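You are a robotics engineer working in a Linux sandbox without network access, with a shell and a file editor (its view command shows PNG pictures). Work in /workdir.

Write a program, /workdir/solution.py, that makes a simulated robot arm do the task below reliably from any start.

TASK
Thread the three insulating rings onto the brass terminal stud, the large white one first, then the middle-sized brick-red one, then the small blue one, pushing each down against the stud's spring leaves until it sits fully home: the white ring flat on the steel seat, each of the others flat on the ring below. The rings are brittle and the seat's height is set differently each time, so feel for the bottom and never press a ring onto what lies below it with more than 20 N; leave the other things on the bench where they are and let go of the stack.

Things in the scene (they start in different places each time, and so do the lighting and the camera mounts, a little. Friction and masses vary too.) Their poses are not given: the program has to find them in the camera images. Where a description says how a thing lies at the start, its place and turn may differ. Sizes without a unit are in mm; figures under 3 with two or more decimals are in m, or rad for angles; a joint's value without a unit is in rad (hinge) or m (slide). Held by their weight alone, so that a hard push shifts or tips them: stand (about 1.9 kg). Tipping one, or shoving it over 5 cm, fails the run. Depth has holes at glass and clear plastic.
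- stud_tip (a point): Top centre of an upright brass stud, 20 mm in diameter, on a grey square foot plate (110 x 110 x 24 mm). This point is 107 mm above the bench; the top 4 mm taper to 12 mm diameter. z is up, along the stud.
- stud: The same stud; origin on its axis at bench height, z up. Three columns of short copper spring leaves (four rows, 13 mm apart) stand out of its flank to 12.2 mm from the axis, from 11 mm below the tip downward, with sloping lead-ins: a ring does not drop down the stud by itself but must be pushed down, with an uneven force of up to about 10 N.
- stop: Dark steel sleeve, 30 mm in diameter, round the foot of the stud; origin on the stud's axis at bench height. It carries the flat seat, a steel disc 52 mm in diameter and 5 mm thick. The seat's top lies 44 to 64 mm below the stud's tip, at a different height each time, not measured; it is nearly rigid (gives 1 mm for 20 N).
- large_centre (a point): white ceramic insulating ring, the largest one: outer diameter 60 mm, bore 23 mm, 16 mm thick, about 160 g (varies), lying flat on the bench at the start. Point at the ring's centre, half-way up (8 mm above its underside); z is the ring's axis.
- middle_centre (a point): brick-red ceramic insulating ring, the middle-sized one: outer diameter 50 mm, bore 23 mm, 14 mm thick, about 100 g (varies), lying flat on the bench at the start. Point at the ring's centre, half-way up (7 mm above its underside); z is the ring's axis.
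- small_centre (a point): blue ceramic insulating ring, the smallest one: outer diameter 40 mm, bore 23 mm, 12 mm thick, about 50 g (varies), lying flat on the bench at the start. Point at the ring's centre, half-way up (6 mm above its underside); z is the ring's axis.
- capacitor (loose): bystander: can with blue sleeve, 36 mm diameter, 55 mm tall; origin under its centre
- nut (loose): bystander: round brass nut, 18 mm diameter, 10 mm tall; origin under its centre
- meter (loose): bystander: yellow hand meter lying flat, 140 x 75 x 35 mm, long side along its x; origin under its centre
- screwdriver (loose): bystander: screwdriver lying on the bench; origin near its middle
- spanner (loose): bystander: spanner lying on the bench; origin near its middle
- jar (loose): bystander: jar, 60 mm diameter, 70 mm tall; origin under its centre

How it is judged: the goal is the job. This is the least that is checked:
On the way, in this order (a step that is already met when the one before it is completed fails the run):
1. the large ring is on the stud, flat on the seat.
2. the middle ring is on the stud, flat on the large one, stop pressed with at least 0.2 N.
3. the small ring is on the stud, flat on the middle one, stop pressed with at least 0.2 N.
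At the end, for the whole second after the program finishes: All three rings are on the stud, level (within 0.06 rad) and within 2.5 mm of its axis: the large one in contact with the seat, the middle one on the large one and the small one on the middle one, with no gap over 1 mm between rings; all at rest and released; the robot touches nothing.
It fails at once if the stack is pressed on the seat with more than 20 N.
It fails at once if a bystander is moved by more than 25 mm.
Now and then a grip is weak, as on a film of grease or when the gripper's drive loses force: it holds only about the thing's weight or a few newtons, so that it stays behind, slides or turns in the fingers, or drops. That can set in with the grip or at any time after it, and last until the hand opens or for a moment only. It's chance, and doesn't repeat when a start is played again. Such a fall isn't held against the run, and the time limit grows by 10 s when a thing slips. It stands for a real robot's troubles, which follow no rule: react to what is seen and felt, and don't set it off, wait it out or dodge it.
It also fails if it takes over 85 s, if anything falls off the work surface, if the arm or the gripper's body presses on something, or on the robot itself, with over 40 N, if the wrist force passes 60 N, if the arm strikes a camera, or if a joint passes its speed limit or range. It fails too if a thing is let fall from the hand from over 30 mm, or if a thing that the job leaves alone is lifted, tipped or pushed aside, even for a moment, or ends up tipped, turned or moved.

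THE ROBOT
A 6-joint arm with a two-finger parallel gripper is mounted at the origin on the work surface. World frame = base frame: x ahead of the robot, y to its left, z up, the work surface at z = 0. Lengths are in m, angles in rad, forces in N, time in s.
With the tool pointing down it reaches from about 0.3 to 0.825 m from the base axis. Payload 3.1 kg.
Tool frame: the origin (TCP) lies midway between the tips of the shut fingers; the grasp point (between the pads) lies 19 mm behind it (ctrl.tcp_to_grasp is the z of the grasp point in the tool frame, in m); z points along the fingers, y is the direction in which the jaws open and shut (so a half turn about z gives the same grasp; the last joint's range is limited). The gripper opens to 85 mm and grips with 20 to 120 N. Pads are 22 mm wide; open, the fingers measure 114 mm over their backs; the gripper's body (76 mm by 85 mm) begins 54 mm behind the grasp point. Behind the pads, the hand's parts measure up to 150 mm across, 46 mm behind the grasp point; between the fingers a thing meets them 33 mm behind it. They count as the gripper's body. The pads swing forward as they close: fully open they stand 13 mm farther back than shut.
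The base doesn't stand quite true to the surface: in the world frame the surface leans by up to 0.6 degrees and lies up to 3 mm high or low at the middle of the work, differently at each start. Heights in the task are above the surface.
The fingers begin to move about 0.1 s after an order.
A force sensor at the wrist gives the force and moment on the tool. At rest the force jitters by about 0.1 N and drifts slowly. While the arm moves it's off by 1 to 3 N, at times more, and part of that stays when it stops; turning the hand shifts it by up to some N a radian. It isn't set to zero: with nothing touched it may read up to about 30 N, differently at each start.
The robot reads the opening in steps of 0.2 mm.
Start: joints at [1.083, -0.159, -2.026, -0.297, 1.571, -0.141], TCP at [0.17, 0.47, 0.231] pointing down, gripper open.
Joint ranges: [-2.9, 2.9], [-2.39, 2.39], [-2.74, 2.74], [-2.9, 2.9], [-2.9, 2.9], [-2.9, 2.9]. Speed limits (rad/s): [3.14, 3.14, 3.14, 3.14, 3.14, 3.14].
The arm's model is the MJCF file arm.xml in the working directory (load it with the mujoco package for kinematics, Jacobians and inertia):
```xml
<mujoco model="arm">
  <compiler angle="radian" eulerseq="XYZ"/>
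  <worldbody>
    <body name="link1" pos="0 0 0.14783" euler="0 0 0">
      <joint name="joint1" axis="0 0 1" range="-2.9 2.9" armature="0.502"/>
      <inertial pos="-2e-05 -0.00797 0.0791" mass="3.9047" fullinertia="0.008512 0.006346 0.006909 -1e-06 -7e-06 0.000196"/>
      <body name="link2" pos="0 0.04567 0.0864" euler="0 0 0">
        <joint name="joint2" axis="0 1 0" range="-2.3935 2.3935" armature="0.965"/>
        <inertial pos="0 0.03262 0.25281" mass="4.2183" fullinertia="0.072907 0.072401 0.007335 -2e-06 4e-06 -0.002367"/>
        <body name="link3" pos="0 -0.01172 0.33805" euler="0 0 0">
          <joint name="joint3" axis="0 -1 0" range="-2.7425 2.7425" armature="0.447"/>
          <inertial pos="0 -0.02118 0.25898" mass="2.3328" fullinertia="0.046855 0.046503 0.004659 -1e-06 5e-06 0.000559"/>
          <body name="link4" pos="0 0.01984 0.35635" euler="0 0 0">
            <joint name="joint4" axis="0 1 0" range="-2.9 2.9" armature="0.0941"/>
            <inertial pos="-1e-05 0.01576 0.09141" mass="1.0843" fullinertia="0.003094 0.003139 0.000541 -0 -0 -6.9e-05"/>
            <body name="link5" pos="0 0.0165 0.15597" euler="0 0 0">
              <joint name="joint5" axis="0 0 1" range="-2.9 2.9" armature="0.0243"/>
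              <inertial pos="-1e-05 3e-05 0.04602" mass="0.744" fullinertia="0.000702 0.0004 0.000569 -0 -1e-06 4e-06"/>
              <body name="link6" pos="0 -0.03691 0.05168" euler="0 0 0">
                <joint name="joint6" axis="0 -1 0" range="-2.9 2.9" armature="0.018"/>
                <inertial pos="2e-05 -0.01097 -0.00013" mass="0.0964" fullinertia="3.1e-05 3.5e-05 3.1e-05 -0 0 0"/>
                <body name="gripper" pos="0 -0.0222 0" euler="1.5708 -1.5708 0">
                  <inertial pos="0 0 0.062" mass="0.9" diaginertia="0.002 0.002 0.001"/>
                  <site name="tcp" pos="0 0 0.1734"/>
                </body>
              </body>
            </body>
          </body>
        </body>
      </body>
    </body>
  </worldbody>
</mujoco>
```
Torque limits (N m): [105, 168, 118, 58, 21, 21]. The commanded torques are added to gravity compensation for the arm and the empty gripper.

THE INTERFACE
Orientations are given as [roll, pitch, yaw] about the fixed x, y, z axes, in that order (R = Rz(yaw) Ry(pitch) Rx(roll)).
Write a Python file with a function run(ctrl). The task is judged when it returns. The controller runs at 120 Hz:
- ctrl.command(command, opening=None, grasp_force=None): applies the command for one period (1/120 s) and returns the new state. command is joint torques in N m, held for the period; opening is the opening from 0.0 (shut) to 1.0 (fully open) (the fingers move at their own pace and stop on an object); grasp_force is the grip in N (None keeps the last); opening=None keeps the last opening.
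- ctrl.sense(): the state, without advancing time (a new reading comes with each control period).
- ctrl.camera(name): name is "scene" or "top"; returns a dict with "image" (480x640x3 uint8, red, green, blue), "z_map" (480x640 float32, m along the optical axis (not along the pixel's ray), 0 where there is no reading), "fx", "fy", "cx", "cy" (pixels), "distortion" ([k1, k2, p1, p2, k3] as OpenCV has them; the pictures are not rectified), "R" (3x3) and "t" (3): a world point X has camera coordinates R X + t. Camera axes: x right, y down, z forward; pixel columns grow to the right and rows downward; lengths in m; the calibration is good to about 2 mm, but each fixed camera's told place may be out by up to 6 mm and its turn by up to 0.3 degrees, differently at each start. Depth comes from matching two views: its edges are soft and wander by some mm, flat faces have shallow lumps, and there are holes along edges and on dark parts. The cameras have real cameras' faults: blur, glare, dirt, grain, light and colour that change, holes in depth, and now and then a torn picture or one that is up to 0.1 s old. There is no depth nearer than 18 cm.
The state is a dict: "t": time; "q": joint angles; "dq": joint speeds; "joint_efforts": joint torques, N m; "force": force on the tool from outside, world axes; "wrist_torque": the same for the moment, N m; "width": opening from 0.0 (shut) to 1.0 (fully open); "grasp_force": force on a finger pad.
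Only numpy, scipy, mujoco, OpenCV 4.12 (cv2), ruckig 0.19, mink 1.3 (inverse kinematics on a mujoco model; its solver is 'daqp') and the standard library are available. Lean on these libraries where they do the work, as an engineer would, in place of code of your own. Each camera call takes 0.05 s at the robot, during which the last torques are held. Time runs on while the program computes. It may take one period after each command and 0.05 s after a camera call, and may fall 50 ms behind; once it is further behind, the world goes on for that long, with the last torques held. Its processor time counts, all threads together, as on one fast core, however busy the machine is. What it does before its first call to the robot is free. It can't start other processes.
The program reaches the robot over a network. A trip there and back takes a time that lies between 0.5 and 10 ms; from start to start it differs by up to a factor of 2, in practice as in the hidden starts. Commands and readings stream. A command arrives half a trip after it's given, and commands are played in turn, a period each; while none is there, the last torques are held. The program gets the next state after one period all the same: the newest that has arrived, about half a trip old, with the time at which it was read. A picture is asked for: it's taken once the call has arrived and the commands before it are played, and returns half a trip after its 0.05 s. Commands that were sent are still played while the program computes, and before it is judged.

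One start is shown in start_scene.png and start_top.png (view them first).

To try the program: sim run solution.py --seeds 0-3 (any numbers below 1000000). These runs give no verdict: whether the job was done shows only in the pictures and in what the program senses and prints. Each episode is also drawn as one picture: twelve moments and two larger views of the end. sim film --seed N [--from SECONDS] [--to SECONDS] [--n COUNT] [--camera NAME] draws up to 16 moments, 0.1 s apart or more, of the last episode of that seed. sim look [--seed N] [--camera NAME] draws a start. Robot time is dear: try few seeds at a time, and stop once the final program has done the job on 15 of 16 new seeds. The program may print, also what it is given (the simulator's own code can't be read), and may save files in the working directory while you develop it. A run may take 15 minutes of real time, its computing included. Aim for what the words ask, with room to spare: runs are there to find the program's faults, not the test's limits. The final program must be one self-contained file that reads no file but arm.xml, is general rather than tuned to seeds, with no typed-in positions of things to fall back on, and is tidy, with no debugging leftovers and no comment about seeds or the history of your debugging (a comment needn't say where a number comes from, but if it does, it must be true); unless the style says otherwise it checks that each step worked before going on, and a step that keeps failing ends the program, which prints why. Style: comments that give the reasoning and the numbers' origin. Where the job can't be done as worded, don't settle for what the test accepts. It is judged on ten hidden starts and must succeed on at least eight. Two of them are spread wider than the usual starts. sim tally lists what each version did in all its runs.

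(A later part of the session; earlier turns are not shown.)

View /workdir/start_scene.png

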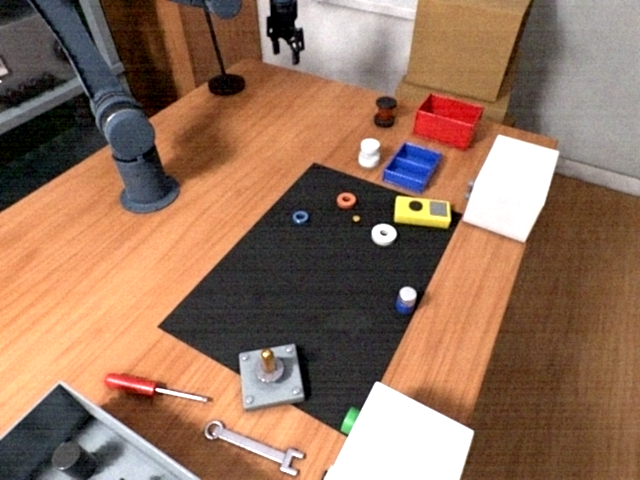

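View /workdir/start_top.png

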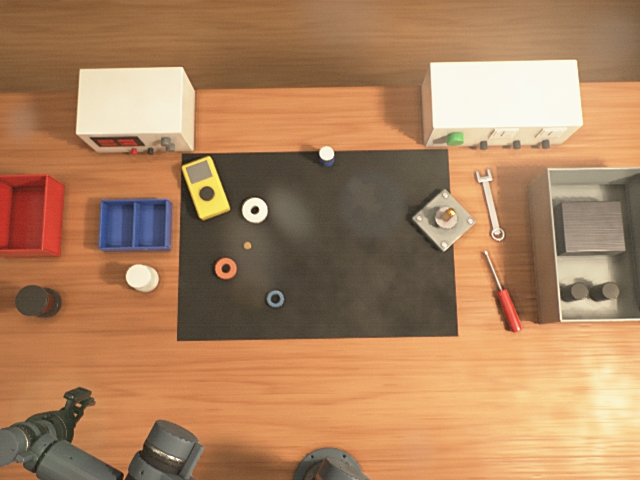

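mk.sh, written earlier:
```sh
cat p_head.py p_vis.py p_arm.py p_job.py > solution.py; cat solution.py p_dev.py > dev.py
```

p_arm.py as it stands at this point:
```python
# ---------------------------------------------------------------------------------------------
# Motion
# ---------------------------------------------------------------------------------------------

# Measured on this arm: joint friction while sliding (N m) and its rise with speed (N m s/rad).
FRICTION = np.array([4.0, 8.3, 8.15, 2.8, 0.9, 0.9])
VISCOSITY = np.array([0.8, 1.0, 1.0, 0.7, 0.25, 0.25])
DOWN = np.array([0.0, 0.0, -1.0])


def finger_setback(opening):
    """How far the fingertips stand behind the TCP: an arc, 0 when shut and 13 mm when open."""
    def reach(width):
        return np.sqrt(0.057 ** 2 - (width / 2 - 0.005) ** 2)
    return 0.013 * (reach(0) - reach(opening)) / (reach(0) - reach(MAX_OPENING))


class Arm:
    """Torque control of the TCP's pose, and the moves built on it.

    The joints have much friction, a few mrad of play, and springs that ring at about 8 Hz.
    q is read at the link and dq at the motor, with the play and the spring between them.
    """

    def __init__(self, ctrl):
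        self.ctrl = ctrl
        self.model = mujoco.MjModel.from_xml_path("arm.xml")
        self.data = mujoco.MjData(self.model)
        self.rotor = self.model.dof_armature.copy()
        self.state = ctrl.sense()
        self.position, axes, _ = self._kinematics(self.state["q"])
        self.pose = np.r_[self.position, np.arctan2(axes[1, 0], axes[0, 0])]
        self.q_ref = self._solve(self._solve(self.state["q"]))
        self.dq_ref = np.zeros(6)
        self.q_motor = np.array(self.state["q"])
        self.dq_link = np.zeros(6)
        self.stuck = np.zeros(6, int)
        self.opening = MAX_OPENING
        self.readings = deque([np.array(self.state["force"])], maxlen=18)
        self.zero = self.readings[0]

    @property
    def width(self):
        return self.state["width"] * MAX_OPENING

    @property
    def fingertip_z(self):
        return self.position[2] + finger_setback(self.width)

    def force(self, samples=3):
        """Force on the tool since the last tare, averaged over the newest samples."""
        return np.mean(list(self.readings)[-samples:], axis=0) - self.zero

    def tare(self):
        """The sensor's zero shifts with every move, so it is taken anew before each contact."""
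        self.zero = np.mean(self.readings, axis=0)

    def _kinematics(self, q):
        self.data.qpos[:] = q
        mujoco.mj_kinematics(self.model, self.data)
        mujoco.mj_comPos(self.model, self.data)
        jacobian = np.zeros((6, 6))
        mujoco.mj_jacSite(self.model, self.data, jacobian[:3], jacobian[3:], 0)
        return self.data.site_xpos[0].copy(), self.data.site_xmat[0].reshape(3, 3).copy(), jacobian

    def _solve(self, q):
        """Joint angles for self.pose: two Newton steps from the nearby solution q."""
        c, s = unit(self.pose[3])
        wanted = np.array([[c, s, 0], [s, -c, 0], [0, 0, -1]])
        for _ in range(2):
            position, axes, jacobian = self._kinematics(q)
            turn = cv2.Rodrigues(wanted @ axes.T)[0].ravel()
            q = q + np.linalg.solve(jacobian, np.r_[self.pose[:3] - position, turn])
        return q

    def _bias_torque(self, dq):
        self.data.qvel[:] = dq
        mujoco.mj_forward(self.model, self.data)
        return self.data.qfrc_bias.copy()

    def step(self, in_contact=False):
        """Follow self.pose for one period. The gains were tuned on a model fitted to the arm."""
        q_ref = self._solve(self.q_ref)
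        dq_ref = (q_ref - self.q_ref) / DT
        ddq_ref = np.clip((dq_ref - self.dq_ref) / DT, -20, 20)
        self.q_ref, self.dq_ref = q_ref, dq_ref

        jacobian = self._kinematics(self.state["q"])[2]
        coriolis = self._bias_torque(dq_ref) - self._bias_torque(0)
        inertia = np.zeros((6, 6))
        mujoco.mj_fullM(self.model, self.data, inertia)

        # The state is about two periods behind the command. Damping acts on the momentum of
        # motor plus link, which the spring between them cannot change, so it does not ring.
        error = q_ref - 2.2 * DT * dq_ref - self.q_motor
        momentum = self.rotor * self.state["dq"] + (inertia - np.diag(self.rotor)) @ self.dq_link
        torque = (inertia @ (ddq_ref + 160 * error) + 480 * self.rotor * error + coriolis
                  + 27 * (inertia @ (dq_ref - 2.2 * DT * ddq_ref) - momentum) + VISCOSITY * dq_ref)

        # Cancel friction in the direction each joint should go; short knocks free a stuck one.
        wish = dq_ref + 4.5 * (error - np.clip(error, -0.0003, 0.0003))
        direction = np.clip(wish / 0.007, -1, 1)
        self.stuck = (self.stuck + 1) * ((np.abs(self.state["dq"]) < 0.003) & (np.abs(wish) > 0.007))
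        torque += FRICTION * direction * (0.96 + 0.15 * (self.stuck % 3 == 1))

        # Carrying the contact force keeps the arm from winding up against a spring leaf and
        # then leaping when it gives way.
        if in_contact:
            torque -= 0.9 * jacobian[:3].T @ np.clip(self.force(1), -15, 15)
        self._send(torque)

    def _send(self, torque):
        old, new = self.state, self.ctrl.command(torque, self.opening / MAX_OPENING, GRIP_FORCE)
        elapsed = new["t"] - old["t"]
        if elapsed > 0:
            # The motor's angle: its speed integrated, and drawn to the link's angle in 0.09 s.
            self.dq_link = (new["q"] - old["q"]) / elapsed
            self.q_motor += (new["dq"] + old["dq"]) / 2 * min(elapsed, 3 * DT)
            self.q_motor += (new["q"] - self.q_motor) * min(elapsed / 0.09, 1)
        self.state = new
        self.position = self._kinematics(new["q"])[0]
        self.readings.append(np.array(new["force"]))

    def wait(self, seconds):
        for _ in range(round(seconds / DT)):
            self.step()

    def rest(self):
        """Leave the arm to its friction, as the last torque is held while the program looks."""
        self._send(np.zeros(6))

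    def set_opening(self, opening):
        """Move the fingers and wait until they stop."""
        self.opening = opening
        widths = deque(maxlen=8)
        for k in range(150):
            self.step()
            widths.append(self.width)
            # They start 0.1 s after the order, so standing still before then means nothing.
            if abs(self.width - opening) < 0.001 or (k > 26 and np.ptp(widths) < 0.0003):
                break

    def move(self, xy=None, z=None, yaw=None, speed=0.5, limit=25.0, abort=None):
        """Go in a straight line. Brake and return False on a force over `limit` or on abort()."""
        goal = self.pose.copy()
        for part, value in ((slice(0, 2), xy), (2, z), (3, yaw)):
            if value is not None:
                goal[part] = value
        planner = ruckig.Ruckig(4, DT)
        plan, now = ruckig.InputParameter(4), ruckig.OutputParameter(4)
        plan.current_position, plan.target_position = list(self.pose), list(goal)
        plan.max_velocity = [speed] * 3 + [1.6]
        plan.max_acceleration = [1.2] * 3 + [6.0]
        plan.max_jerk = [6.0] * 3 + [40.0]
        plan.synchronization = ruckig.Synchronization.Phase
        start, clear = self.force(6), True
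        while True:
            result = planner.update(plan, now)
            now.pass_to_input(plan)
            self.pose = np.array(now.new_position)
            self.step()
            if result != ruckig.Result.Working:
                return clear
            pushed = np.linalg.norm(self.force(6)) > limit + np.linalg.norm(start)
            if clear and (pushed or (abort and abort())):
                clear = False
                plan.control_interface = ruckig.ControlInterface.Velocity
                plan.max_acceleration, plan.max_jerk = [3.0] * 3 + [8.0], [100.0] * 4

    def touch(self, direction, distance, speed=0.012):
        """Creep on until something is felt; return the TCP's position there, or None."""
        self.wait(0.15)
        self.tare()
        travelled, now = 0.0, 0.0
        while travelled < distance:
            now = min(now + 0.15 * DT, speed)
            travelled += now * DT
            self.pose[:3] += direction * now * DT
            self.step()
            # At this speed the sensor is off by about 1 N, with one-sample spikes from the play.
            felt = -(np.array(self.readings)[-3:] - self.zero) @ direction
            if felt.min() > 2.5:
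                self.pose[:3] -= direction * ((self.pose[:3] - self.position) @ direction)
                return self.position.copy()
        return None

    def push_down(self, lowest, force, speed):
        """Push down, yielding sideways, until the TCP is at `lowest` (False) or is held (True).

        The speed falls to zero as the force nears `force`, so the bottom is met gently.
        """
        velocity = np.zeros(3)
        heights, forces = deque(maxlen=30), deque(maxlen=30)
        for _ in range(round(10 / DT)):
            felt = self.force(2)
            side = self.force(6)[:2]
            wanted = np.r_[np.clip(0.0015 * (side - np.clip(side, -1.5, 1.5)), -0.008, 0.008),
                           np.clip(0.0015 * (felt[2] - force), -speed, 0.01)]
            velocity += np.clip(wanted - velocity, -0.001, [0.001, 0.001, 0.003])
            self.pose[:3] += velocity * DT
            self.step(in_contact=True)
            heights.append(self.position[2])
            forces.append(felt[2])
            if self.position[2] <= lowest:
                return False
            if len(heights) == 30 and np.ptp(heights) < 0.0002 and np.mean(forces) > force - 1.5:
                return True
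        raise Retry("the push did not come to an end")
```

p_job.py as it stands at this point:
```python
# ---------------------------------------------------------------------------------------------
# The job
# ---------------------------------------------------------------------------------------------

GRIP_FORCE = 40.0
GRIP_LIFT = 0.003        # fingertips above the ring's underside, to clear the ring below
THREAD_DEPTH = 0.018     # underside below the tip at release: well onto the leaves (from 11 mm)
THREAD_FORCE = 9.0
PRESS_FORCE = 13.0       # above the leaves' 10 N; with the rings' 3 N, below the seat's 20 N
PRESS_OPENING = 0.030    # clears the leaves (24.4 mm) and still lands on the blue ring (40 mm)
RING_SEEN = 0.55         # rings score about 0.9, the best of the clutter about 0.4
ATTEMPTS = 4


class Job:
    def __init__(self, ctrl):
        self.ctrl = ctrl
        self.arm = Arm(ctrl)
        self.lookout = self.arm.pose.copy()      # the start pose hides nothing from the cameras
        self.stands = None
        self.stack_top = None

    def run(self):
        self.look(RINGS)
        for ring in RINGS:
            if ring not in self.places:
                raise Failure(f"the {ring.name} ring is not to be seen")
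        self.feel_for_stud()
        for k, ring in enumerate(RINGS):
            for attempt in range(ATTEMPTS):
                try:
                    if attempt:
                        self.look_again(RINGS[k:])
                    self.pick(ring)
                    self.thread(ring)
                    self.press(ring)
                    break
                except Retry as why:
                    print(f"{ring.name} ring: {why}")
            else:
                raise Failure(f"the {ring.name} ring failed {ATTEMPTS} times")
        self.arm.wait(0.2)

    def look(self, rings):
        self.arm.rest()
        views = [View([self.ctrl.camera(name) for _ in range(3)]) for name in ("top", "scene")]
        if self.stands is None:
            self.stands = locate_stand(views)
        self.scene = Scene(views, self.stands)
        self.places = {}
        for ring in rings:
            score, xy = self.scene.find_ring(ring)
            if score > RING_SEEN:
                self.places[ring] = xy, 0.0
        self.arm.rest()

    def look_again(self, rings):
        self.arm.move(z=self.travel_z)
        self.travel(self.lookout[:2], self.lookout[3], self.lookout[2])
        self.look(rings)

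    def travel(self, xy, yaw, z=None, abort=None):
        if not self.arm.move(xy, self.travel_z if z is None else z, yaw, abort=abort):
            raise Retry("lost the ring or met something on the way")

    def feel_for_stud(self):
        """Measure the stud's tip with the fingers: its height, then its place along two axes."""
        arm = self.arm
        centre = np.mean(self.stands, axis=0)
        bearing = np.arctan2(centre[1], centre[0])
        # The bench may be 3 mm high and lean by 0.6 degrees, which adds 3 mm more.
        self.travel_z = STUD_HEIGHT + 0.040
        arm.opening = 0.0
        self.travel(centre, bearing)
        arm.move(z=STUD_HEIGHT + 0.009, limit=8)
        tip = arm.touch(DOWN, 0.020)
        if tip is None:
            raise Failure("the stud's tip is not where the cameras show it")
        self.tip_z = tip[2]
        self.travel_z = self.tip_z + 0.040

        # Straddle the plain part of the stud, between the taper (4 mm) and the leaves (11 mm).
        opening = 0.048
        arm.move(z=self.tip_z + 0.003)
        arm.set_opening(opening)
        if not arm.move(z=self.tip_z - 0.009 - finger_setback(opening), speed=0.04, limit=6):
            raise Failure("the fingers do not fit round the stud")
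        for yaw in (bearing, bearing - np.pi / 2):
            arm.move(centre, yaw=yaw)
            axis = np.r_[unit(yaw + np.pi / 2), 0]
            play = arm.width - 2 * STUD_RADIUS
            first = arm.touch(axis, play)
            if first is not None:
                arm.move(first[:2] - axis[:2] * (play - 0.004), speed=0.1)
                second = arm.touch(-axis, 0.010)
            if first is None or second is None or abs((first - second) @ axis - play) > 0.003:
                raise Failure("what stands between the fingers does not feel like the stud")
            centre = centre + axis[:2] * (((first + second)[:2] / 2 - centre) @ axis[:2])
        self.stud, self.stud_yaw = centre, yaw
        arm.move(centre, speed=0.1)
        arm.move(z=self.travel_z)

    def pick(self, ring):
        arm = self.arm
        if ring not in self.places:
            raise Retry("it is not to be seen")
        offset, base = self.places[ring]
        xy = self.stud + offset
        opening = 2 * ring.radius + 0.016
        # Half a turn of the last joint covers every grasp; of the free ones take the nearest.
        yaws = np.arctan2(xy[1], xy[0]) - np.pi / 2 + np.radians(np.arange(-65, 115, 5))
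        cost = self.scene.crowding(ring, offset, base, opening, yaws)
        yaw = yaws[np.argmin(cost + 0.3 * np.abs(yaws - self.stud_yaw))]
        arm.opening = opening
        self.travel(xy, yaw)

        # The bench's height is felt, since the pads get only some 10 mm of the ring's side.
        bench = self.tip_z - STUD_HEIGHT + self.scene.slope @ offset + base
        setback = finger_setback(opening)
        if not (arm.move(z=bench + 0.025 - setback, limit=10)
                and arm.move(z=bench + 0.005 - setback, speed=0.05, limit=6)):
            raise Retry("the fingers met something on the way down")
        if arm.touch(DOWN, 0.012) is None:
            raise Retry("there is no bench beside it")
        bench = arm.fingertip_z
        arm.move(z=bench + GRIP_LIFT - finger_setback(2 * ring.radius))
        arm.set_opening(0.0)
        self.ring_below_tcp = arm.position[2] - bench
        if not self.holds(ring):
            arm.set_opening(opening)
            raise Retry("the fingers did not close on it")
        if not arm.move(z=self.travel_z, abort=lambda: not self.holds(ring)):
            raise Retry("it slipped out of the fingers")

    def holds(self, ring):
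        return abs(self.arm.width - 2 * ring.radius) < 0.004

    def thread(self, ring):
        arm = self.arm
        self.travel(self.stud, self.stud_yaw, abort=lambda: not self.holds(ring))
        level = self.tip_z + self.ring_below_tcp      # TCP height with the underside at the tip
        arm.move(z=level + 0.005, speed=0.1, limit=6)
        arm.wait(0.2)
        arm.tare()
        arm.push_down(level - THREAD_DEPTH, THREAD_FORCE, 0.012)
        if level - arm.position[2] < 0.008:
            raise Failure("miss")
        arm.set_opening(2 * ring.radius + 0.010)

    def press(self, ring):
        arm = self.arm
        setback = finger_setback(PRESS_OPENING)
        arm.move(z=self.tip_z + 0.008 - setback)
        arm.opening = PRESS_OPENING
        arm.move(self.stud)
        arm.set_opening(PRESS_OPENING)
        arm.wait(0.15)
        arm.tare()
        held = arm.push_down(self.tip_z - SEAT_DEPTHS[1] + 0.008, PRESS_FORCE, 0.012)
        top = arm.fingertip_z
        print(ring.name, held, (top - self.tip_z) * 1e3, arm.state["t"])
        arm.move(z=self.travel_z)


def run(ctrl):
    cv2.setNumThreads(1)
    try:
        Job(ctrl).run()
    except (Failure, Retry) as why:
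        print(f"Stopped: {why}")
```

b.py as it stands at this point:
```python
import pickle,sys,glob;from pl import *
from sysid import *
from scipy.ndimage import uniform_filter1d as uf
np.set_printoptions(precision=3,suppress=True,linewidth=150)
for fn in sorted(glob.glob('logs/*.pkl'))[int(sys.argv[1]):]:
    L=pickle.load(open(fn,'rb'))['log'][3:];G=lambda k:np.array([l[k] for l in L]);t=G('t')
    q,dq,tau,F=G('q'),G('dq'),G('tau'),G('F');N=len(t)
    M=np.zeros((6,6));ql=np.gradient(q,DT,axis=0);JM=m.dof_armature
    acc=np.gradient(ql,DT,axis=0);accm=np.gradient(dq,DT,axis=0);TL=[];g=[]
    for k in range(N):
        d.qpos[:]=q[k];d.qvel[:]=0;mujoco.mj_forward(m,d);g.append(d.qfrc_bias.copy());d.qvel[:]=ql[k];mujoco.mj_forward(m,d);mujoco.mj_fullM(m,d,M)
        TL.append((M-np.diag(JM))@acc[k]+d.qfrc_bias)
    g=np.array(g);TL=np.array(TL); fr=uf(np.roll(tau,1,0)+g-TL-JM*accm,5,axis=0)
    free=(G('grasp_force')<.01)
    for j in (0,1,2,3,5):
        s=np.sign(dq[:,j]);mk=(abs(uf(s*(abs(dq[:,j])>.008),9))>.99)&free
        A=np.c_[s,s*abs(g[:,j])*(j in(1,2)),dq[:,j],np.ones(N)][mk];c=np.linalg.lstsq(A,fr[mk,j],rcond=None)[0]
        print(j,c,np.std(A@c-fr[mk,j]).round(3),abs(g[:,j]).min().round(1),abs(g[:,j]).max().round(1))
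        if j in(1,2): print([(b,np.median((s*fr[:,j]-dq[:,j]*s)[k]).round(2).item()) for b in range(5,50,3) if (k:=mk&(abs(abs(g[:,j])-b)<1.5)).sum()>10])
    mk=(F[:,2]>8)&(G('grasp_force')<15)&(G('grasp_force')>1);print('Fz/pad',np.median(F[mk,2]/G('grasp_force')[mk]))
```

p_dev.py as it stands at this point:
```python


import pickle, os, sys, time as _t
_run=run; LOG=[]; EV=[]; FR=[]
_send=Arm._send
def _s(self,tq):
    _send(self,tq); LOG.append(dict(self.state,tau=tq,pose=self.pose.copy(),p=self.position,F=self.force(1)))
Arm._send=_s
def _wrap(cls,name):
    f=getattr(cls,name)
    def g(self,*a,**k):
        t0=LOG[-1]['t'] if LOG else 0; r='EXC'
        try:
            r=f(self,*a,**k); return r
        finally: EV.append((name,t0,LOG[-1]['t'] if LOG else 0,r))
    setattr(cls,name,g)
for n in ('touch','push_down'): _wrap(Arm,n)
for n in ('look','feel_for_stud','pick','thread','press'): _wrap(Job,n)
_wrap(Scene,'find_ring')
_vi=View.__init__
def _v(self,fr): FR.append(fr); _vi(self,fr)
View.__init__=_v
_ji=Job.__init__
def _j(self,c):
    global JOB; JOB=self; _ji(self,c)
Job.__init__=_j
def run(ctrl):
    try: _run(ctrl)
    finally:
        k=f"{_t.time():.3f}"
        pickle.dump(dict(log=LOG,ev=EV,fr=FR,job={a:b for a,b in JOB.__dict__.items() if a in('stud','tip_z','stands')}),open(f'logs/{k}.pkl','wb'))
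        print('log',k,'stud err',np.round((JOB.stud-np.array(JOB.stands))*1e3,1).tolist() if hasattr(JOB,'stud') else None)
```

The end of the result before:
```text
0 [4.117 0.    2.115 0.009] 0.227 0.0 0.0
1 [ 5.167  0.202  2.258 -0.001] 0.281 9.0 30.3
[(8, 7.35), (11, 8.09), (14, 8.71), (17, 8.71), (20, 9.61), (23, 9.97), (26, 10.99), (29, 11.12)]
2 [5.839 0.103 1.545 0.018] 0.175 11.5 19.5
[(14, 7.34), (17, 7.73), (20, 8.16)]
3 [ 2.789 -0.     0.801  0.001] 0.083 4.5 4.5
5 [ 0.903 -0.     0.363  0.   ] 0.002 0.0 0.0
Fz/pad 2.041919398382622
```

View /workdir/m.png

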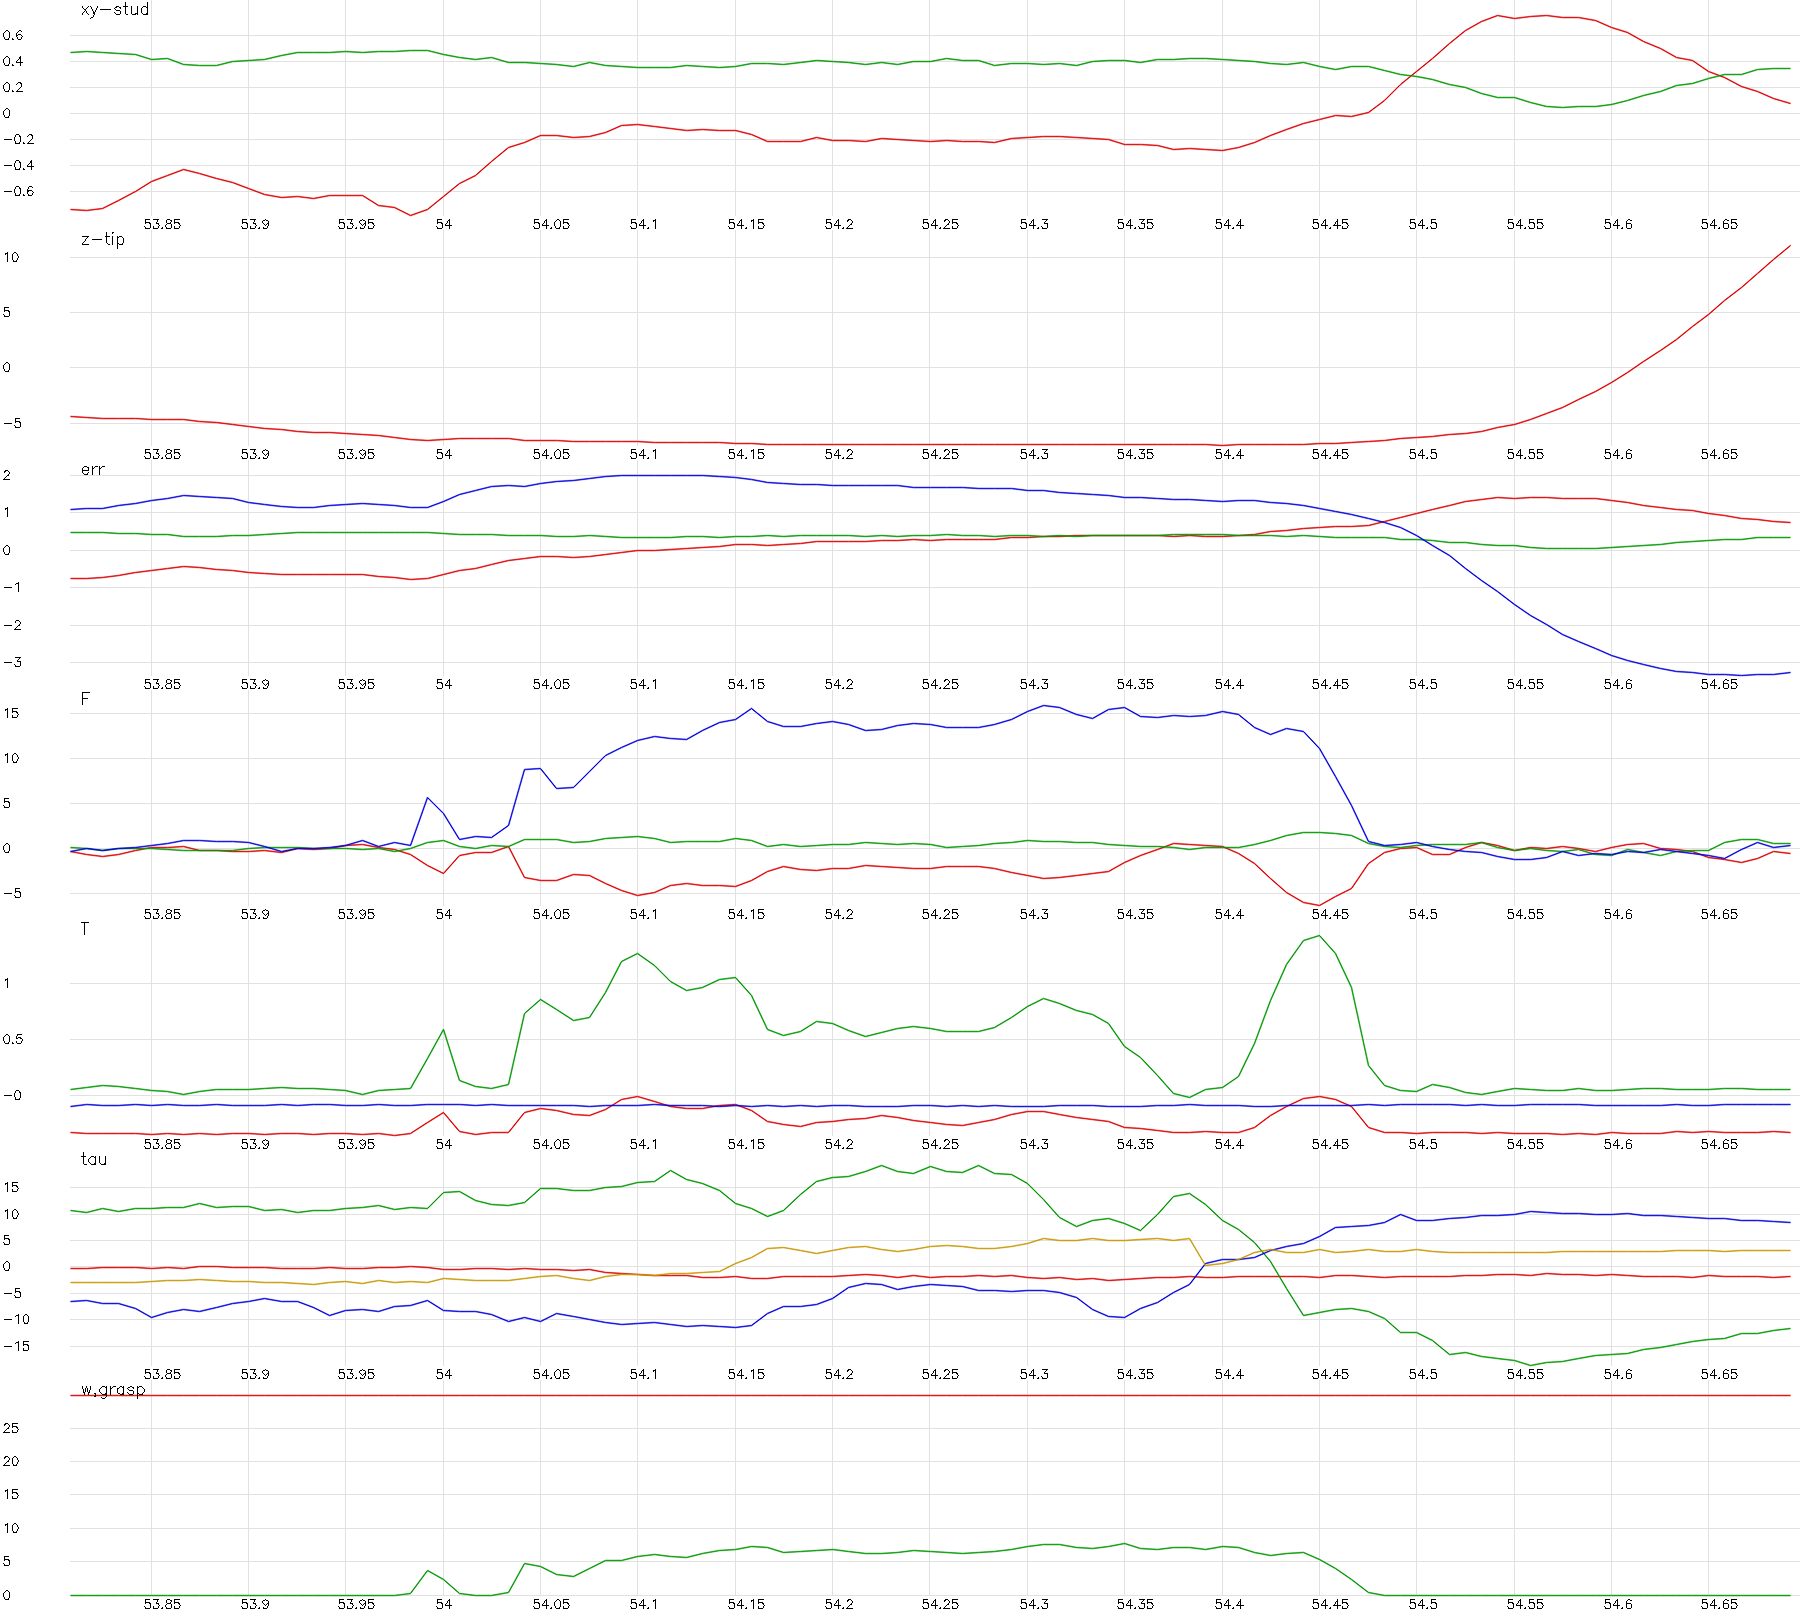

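```bash
cd /workdir; python - <<'E'
s=open('p_arm.py').read()
def rep(a,b):
    global s
    assert s.count(a)==1,a
    s=s.replace(a,b)
rep('''# Measured on this arm: joint friction while sliding (N m) and its rise with speed (N m s/rad).
FRICTION = np.array([4.0, 8.3, 8.15, 2.8, 0.9, 0.9])
VISCOSITY = np.array([0.8, 1.0, 1.0, 0.7, 0.25, 0.25])
''','''# Sliding friction of the joints (N m), and its rise per N m of load and per rad/s. Fitted to
# logged moves of this arm, but for joint 5, which hardly moves and is taken to be like joint 6.
FRICTION = np.array([4.05, 5.17, 5.84, 2.8, 0.9, 0.9])
FRICTION_PER_LOAD = np.array([0.0, 0.20, 0.12, 0.0, 0.0, 0.0])
VISCOSITY = np.array([2.1, 2.2, 1.5, 0.8, 0.35, 0.35])
GRIP_FORCE = 40.0
''')
rep('''        coriolis = self._bias_torque(dq_ref) - self._bias_torque(0)
''','''        gravity = self._bias_torque(0)
        coriolis = self._bias_torque(dq_ref) - gravity
''')
a=s.index("        # Cancel friction in");b=s.index("    def _send")
s=s[:a]+'''        # Carrying the contact force keeps the arm from winding up against a spring leaf and
        # then leaping when it gives way.
        contact = jacobian[:3].T @ np.clip(self.force(1), -15, 15) if in_contact else 0.0
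        torque -= 0.85 * contact

        # Cancel friction in the direction each joint should go; short knocks free a stuck one.
        friction = FRICTION + FRICTION_PER_LOAD * np.abs(gravity - contact)
        wish = dq_ref + 4.5 * (error - np.clip(error, -0.0003, 0.0003))
        direction = np.clip(wish / 0.007, -1, 1)
        held = (np.abs(self.state["dq"]) < 0.003) & (np.abs(direction) == 1)
        self.stuck = (self.stuck + 1) * held
        self._send(torque + friction * direction * (0.96 + 0.15 * (self.stuck % 3 == 1)))

'''+s[b:]
rep('''    def force(self, samples=3):
        """Force on the tool since the last tare, averaged over the newest samples."""
        return np.mean(list(self.readings)[-samples:], axis=0) - self.zero
''','''    def force(self, samples):
        """Force since the last tare. The median drops the spikes caused by the joints' play."""
        return np.median(list(self.readings)[-samples:], axis=0) - self.zero
''')
rep("self.zero = np.mean(self.readings, axis=0)","self.zero = np.median(self.readings, axis=0)")
rep("start, clear = self.force(6), True","start, clear = self.force(7), True")
rep("np.linalg.norm(self.force(6)) > limit + np.linalg.norm(start)","np.linalg.norm(self.force(7) - start) > limit")
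a=s.index("            # At this speed the")
s=s[:a]+'''            # At this speed the reading wanders by about 1 N.
            if self.force(5) @ direction < -2.5:
                return self.position.copy()
        return None

    def push_down(self, lowest, force, slow_from=np.inf, abort=None):
        """Push down, yielding sideways; return True if `force` stops the tool above `lowest`.

        From the height `slow_from` on, the speed is 11 mm/s at most, and it falls as the force
        rises. So even the stiff seat (20 N/mm) takes some 0.15 s to build up the force.
        """
        velocity = np.zeros(3)
        heights = deque(maxlen=10)
        self.slid = 0.0                   # how far something was pushed along
        for _ in range(round(12 / DT)):
            felt, side = self.force(3)[2], self.force(7)[:2]
            speed = np.clip(5 * (self.position[2] - slow_from), 0.011, 0.028)
            wanted = np.r_[np.clip(0.002 * (side - np.clip(side, -1.2, 1.2)), -0.008, 0.008),
                           np.clip(0.0013 * (felt - force - 1) * speed / 0.011, -speed, 0.01)]
            velocity += np.clip(wanted - velocity, -0.001, [0.001, 0.001, 0.003])
            self.pose[:3] += velocity * DT
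            self.step(in_contact=True)
            self.slid -= velocity[2] * DT * (felt > 1.5)
            heights.append(self.position[2])
            if self.position[2] <= lowest or (abort and abort()):
                return False
            if self.force(5)[2] > force and heights[0] - heights[-1] < 0.0004:
                return True
        raise Retry("the push did not come to an end")


'''
rep("        self.zero = self.readings[0]\n","        self.zero = self.readings[0]\n        self.slid = 0.0\n")
open('p_arm.py','w').write(s)
E
cat > p_job.py <<'E'
# ---------------------------------------------------------------------------------------------
# The job
# ---------------------------------------------------------------------------------------------

GRIP_LIFT = 0.0025       # fingertips above the ring's underside, to clear the ring below
THREAD_DEPTH = 0.018     # underside below the tip at release: well onto the leaves (from 11 mm)
THREAD_FORCE = 8.0
PRESS_FORCE = 12.0       # above the leaves' 10 N; with the rings' 3 N, well below the 20 N limit
LIGHT_PRESS_FORCE = 8.0  # enough where the height alone shows that the ring is home
PRESS_OPENING = 0.030    # clears the leaves (24.4 mm) and still lands on the blue ring (40 mm)
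RING_SEEN = 0.55         # rings score about 0.9, the best of the clutter about 0.4
PERCHES = (0.014, PLATE_HEIGHT, 0.035)    # a fallen ring may lie on a ring, the plate or the meter
ATTEMPTS = 4


class Job:
    def __init__(self, ctrl):
        self.ctrl = ctrl
        self.arm = Arm(ctrl)
        self.lookout = self.arm.pose.copy()      # the start pose hides nothing from the cameras
        self.travel_z = STUD_HEIGHT + 0.040      # a carried ring clears the stud, the tallest thing
        self.stands = self.scene = None
        self.places = {}                         # ring: (xy from the stud, height it lies at)
        self.stud = self.stud_yaw = self.tip_z = None
        self.stack_top = None                    # z of the top of the last ring that is home

    def run(self):
        self.look(RINGS)
        for ring in RINGS:
            if ring not in self.places:
                raise Failure(f"the {ring.name} ring is not to be seen")
        self.free_spots = dict(self.places)
        self.feel_for_stud()
        for k, ring in enumerate(RINGS):
            for attempt in range(ATTEMPTS):
                try:
                    if attempt:
                        self.look_again(RINGS[k:])
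                    # A ring that is nowhere on the bench may be on the stud already.
                    threaded = ring in self.places
                    if threaded:
                        self.thread(ring, self.pick(ring))
                    self.press(ring, threaded)
                    break
                except Retry as why:
                    print(f"{ring.name} ring: {why}")
            else:
                raise Failure(f"the {ring.name} ring failed {ATTEMPTS} times")
        self.arm.wait(0.2)
        print("All three rings are home.")

    def look(self, rings):
        self.arm.rest()
        views = [View([self.ctrl.camera(name) for _ in range(3)]) for name in ("top", "scene")]
        first = self.stands is None
        if first:
            self.stands = locate_stand(views)
        self.scene = Scene(views, self.stands)
        for ring in rings:
            score, xy = self.scene.find_ring(ring)
            base = 0.0
            if score < 0.75 and not first:
                for perch in PERCHES:
                    better, there = self.scene.find_ring(ring, perch)
                    if better > score + 0.05:
                        score, xy, base = better, there, perch
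            self.places.pop(ring, None)
            if score > RING_SEEN and np.linalg.norm(xy) > ring.radius:
                self.places[ring] = xy, base
        self.arm.rest()

    def look_again(self, rings):
        self.arm.move(z=self.travel_z)
        self.travel(self.lookout[:2], self.lookout[3], self.lookout[2])
        self.look(rings)

    def travel(self, xy, yaw, z=None, abort=None):
        if not self.arm.move(xy, self.travel_z if z is None else z, yaw, abort=abort):
            if abort and abort():
                raise Retry("it fell on the way")
            raise Failure("the hand ran into something")

    def feel_for_stud(self):
        """Measure the stud's tip with the fingers: its height, then its place along two axes."""
        arm = self.arm
        centre = np.mean(self.stands, axis=0)
        bearing = np.arctan2(centre[1], centre[0])
        arm.opening = 0.0
        self.travel(centre, bearing)
        # The bench may be 3 mm high or low, and its lean of 0.6 degrees adds up to 4 mm.
        arm.move(z=STUD_HEIGHT + 0.009, limit=8)
        tip = arm.touch(DOWN, 0.020)
        if tip is None:
            raise Failure("the stud's tip is not where the cameras show it")
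        self.tip_z = tip[2]

        # Straddle the plain part of the stud, between the taper (4 mm) and the leaves (11 mm).
        opening = 0.048
        arm.move(z=self.tip_z + 0.003)
        arm.set_opening(opening)
        if not arm.move(z=self.tip_z - 0.008 - finger_setback(opening), speed=0.04, limit=6):
            raise Failure("the fingers do not fit round the stud")

        # Midway between a touch with each pad lies the axis, whatever the pads' give. A touch
        # with a pad's corner shows as too much play; it is repeated once the other axis is known.
        self.stud_yaw = bearing - np.pi / 2
        play = arm.width - 2 * STUD_RADIUS
        sound = []
        for yaw in (bearing, self.stud_yaw) * 2:
            arm.move(centre, yaw=yaw)
            axis = np.r_[unit(yaw + np.pi / 2), 0]
            first, second = arm.touch(axis, play), None
            if first is not None:
                arm.move(first[:2] - axis[:2] * (play - 0.004), speed=0.1)
                second = arm.touch(-axis, 0.012)
            sound.append(second is not None and abs((first - second) @ axis - play) < 0.003)
            if second is not None:
                centre = centre + axis[:2] * (((first + second)[:2] / 2 - centre) @ axis[:2])
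            if sound[-2:] == [True, True]:
                break
        else:
            raise Failure("what stands between the fingers does not feel like the stud")
        self.stud = centre
        arm.move(centre, speed=0.1)
        arm.move(z=self.travel_z)

    def go_above(self, ring, place, abort=None):
        """Travel to a place, turned so that the open hand is clear of its neighbours.

        Returns the opening to use there, and the expected height of the surface.
        """
        offset, base = place
        xy = self.stud + offset
        opening = 2 * ring.radius + 0.016
        # Half a turn of the last joint covers every grasp; of the free ones take the nearest.
        yaws = np.arctan2(xy[1], xy[0]) + np.radians(np.arange(-145, 35, 5))
        cost = self.scene.crowding(ring, offset, base, opening, yaws)
        self.travel(xy, yaws[np.argmin(cost + 0.3 * np.abs(yaws - self.stud_yaw))], abort=abort)
        return opening, self.tip_z - STUD_HEIGHT + self.scene.slope @ offset + base

    def lost(self, ring):
        """Pinched at their tips the fingers flex, and read about 2 mm less than the diameter."""
        return abs(self.arm.width + 0.002 - 2 * ring.radius) > 0.005

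    def pick(self, ring):
        """Grip and lift the ring; return the height of the TCP above the ring's underside."""
        arm = self.arm
        arm.opening = 2 * ring.radius + 0.016
        opening, surface = self.go_above(ring, self.places[ring])
        setback = finger_setback(opening)
        if not (arm.move(z=surface + 0.024 - setback, limit=10)
                and arm.move(z=surface + 0.005 - setback, speed=0.06, limit=6)):
            raise Retry("the fingers met something on the way down")

        # The bench is felt for, since the pads get only some 10 mm of the ring's side. A perch
        # may be too narrow for that.
        if self.places[ring][1] == 0:
            if arm.touch(DOWN, 0.012) is None:
                raise Retry("there is no bench beside it")
            surface = arm.fingertip_z
        arm.move(z=surface + GRIP_LIFT - finger_setback(2 * ring.radius))
        # Not quite shut: should the ring slip out, the fingers will not snap onto the stud.
        arm.set_opening(2 * ring.radius - 0.012)
        overhang = arm.position[2] - surface
        if self.lost(ring):
            arm.set_opening(opening)
            raise Retry("the fingers did not close on it")
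        if not arm.move(z=self.travel_z, abort=lambda: self.lost(ring)):
            raise Retry("it slipped out of the fingers")
        return overhang

    def thread(self, ring, overhang):
        """Put the ring over the tip and onto the leaves, and let go of it there."""
        arm = self.arm

        def lost():
            return self.lost(ring)

        self.travel(self.stud, self.stud_yaw, abort=lost)
        level = self.tip_z + overhang             # TCP height with the underside at the tip
        # The pads centre the ring between them, so it can be off only along the hand's x.
        for shift in (0.0, 0.005, -0.005):
            aim = self.stud + shift * unit(self.stud_yaw)
            if not arm.move(aim, level + 0.010, speed=0.12, limit=6, abort=lost):
                break
            arm.wait(0.15)
            arm.tare()
            arm.push_down(level - THREAD_DEPTH, THREAD_FORCE, slow_from=level, abort=lost)
            depth = level - arm.position[2]
            if lost() or depth > 0.009:           # past the taper
                arm.set_opening(2 * ring.radius + 0.010)
                return
            arm.move(z=arm.pose[2] + 0.008)
            if depth < -0.003:                    # stopped above the tip: it hangs askew
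                break
        if lost():
            arm.set_opening(2 * ring.radius + 0.010)
            raise Retry("it fell above the stud")
        self.put_back(ring, overhang)
        raise Retry("it would not go over the tip")

    def put_back(self, ring, overhang):
        """Lay the ring where it first lay, to grip it afresh."""
        arm = self.arm
        arm.move(z=self.travel_z)
        opening, surface = self.go_above(ring, self.free_spots[ring], lambda: self.lost(ring))
        # A ring that has turned in the fingers hangs down by up to its radius.
        arm.move(z=surface + overhang + ring.radius + 0.005, limit=10)
        arm.wait(0.15)
        arm.tare()
        arm.push_down(surface + overhang - 0.002, PRESS_FORCE, slow_from=surface + overhang)
        arm.set_opening(opening)

    def press(self, ring, threaded):
        """Press the ring home with the fingertips, and check the height at which it stops."""
        arm = self.arm
        setback = finger_setback(PRESS_OPENING)
        # High enough to close the fingers above a ring that has slid up to the very tip.
        arm.move(z=self.tip_z + ring.thickness)
        if not threaded:
            self.travel(self.stud, self.stud_yaw)
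            arm.move(z=self.tip_z + ring.thickness, limit=10)
        arm.opening = PRESS_OPENING
        arm.move(self.stud)
        arm.set_opening(PRESS_OPENING)
        arm.wait(0.1)
        arm.tare()

        # The range in which the ring's top must end up.
        if self.stack_top is None:
            high, low = self.tip_z + ring.thickness - np.array(SEAT_DEPTHS) + [0.002, -0.0025]
            force = PRESS_FORCE
        else:
            high, low = self.stack_top + ring.thickness + np.array([0.0007, -0.002])
            force = LIGHT_PRESS_FORCE
        stopped = arm.push_down(low - setback, force, slow_from=high - setback)
        if stopped and arm.fingertip_z > high:
            stopped = arm.push_down(low - setback, PRESS_FORCE + 1)
        top, slid = arm.fingertip_z, arm.slid
        arm.move(z=self.travel_z)

        if not stopped:
            raise Retry("it is not on the stud")
        if top > high:
            raise Retry(f"it is stuck {1000 * (top - high):.1f} mm or more above its place")
        # A high seat with no ring on it stops the fingers where a ring on a low seat would.
        if not threaded and top < self.tip_z - SEAT_DEPTHS[0] + 0.002 and slid < 0.005:
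            raise Retry("it is not on the stud")
        self.stack_top = top
        print(f"{ring.name} ring: home, its top {1000 * (self.tip_z - top):.1f} mm below the tip")


def run(ctrl):
    cv2.setNumThreads(1)
    try:
        Job(ctrl).run()
    except Failure as why:
        print(f"Stopped: {why}")
E
python - <<'E'
s=open('/workdir/p_job.py').read()
s=s.replace('''        arm.move(z=self.tip_z + ring.thickness)
        if not threaded:
            self.travel(self.stud, self.stud_yaw)
            arm.move(z=self.tip_z + ring.thickness, limit=10)
''','''        if not threaded:
            self.travel(self.stud, self.stud_yaw)
        arm.move(z=self.tip_z + ring.thickness)
''').replace('''        # High enough to close the fingers above a ring that has slid up to the very tip.
        if not threaded:
            self.travel(self.stud, self.stud_yaw)
''','''        if not threaded:
            self.travel(self.stud, self.stud_yaw)
        # High enough to close the fingers above a ring that has stayed at the very tip.
''')
open('/workdir/p_job.py','w').write(s)
E
cat > summ.py <<'E'
import pickle,sys,glob,numpy as np
from scipy.ndimage import uniform_filter1d as uf
np.set_printoptions(precision=1,suppress=True,linewidth=170)
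for fn in sorted(glob.glob('logs/*.pkl'))[-int(sys.argv[1]):]:
    D=pickle.load(open(fn,'rb'));L=D['log'];G=lambda k:np.array([l[k] for l in L]);t=G('t');F=G('F');p=G('p');J=D['job'];gf=G('grasp_force')
    print(fn,'stud',J['stud']*1e3 if J.get('stud') is not None else None,'scores',[round(float(e[3][0]),2) for e in D['ev'] if e[0]=='find_ring'])
    for e in D['ev']:
        if e[0]=='push_down':
            m=(t>e[1])&(t<=e[2]);m2=(t>e[1])&(t<e[2]+.25);k=np.where(m)[0];z=p[m,2];early=z>z[-1]+.0012
            if gf[k[0]]>15: print('    thread  stop',e[3],'Fz %.1f Fxy %.1f'%(uf(F[m2,2],5).max(),np.linalg.norm(uf(F[m,:2],5,axis=0),axis=1).max()),'xy',(p[k[-1],:2]-J['stud'])*1e3,'w %.1f'%(G('width')[k[-1]]*85),end=' |')
            else: print(' press',e[3],'leaf %.1f peak %.1f raw %.1f z %.1f'%(uf(F[m,2],5)[early].max() if early.any() else 0,uf(F[m2,2],5).max(),F[m2,2].max(),(z[-1]-J['tip_z'])*1e3),'xy',(p[k[-1],:2]-J['stud'])*1e3,'t %.1f'%e[2])
E
sed -i "s/if hasattr(JOB,'stud')/if JOB.stud is not None/" p_dev.py; sh mk.sh; sim run dev.py --seeds 1-4; python summ.py 4
```

```text
seed 1: ran (57.03 s, 1.1 s of it while the program computed)
  peaks (forces smoothed over 0.04 s; joint_speed as a share of its limit): {'wrist_N': 9.24, 'joint_speed': 0.54}
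  printed:
    white ring: home, its top 42.2 mm below the tip
    red ring: home, its top 27.9 mm below the tip
    blue ring: home, its top 16.0 mm below the tip
    All three rings are home.
    log 1799218927.587 stud err [[7.8, -8.8], [-1.5, 5.6]]
seed 2: ran (55.16 s, 0.99 s of it while the program computed)
  peaks (forces smoothed over 0.04 s; joint_speed as a share of its limit): {'wrist_N': 9.73, 'joint_speed': 0.53}
  printed:
    white ring: home, its top 36.5 mm below the tip
    red ring: home, its top 22.2 mm below the tip
    blue ring: home, its top 10.2 mm below the tip
    All three rings are home.
    log 1799218930.125 stud err [[-5.6, 0.1], [3.9, -6.1]]
seed 3: ran (58.57 s, 1.05 s of it while the program computed)
  peaks (forces smoothed over 0.04 s; joint_speed as a share of its limit): {'wrist_N': 8.98, 'joint_speed': 0.53}
  printed:
    white ring: home, its top 46.7 mm below the tip
    red ring: home, its top 32.4 mm below the tip
    blue ring: home, its top 20.4 mm below the tip
    All three rings are home.
    log 1799218928.296 stud err [[-1.1, 2.8], [-1.9, -0.1]]
seed 4: ran (56.36 s, 1.04 s of it while the program computed)
  peaks (forces smoothed over 0.04 s; joint_speed as a share of its limit): {'wrist_N': 8.92, 'joint_speed': 0.54}
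  printed:
    white ring: home, its top 36.2 mm below the tip
    red ring: home, its top 22.0 mm below the tip
    blue ring: home, its top 10.1 mm below the tip
    All three rings are home.
    log 1799218927.098 stud err [[4.4, -3.1], [6.8, 2.0]]
seed 1 drawn, picture: /workdir/pics/film_21_1.png
seed 2 drawn, picture: /workdir/pics/film_21_2.png
seed 3 drawn, picture: /workdir/pics/film_21_3.png
seed 4 drawn, picture: /workdir/pics/film_21_4.png
4 run
logs/1799218927.098.pkl stud [ 693.8 -149.9] scores [0.99, 0.97, 0.92]
    thread  stop False Fz 2.3 Fxy 2.5 xy [-0.3  0.5] w 57.8 | press True leaf 3.3 peak 12.0 raw 12.1 z -36.9 xy [-0.7  0.4] t 28.2
    thread  stop False Fz 3.0 Fxy 2.8 xy [-0.7  0. ] w 47.9 | press True leaf 4.1 peak 8.3 raw 8.8 z -22.6 xy [0.1 0. ] t 41.4
    thread  stop False Fz 2.0 Fxy 1.9 xy [-0.5 -0. ] w 37.3 | press True leaf 2.1 peak 8.8 raw 9.0 z -10.7 xy [-0.5  0. ] t 54.0
logs/1799218927.587.pkl stud [ 623.8 -103.7] scores [0.98, 0.95, 0.97]
    thread  stop False Fz 3.2 Fxy 3.6 xy [-0.  -0.3] w 58.3 | press True leaf 4.1 peak 12.9 raw 13.3 z -42.8 xy [-0.7 -0.1] t 27.9
    thread  stop False Fz 3.1 Fxy 3.2 xy [ 0.1 -0.9] w 47.9 | press True leaf 5.5 peak 8.5 raw 8.9 z -28.6 xy [-0.7 -0.6] t 42.4
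    thread  stop False Fz 2.5 Fxy 2.6 xy [ 0.4 -0.1] w 37.5 | press True leaf 3.8 peak 8.7 raw 8.9 z -16.7 xy [-0. -0.] t 54.6
logs/1799218928.296.pkl stud [ 565.9 -208.9] scores [0.99, 0.98, 0.94]
    thread  stop False Fz 2.6 Fxy 3.2 xy [-0.7 -0.8] w 58.0 | press True leaf 3.1 peak 12.2 raw 12.4 z -47.3 xy [-0.1  0. ] t 28.6
    thread  stop False Fz 3.0 Fxy 3.3 xy [-0.6 -2.1] w 47.4 | press True leaf 4.9 peak 9.9 raw 10.2 z -33.1 xy [0.2 1. ] t 43.1
    thread  stop False Fz 3.6 Fxy 4.0 xy [-0.9 -2.3] w 37.0 | press True leaf 3.1 peak 9.3 raw 9.7 z -21.0 xy [0.3 0.6] t 56.2
logs/1799218930.125.pkl stud [ 533.6 -121.2] scores [0.97, 0.97, 0.95]
    thread  stop False Fz 3.0 Fxy 2.9 xy [-0.6 -0.1] w 56.9 | press True leaf 3.3 peak 12.8 raw 13.0 z -37.2 xy [-0.   0.6] t 26.6
    thread  stop False Fz 3.2 Fxy 1.7 xy [-0.5  0.4] w 48.1 | press True leaf 5.3 peak 8.2 raw 8.5 z -22.8 xy [-0.3  0.6] t 39.6
    thread  stop False Fz 2.0 Fxy 2.3 xy [-0.4 -0.7] w 37.8 | press True leaf 2.3 peak 8.8 raw 9.3 z -10.8 xy [-0.5  0.7] t 52.8
```

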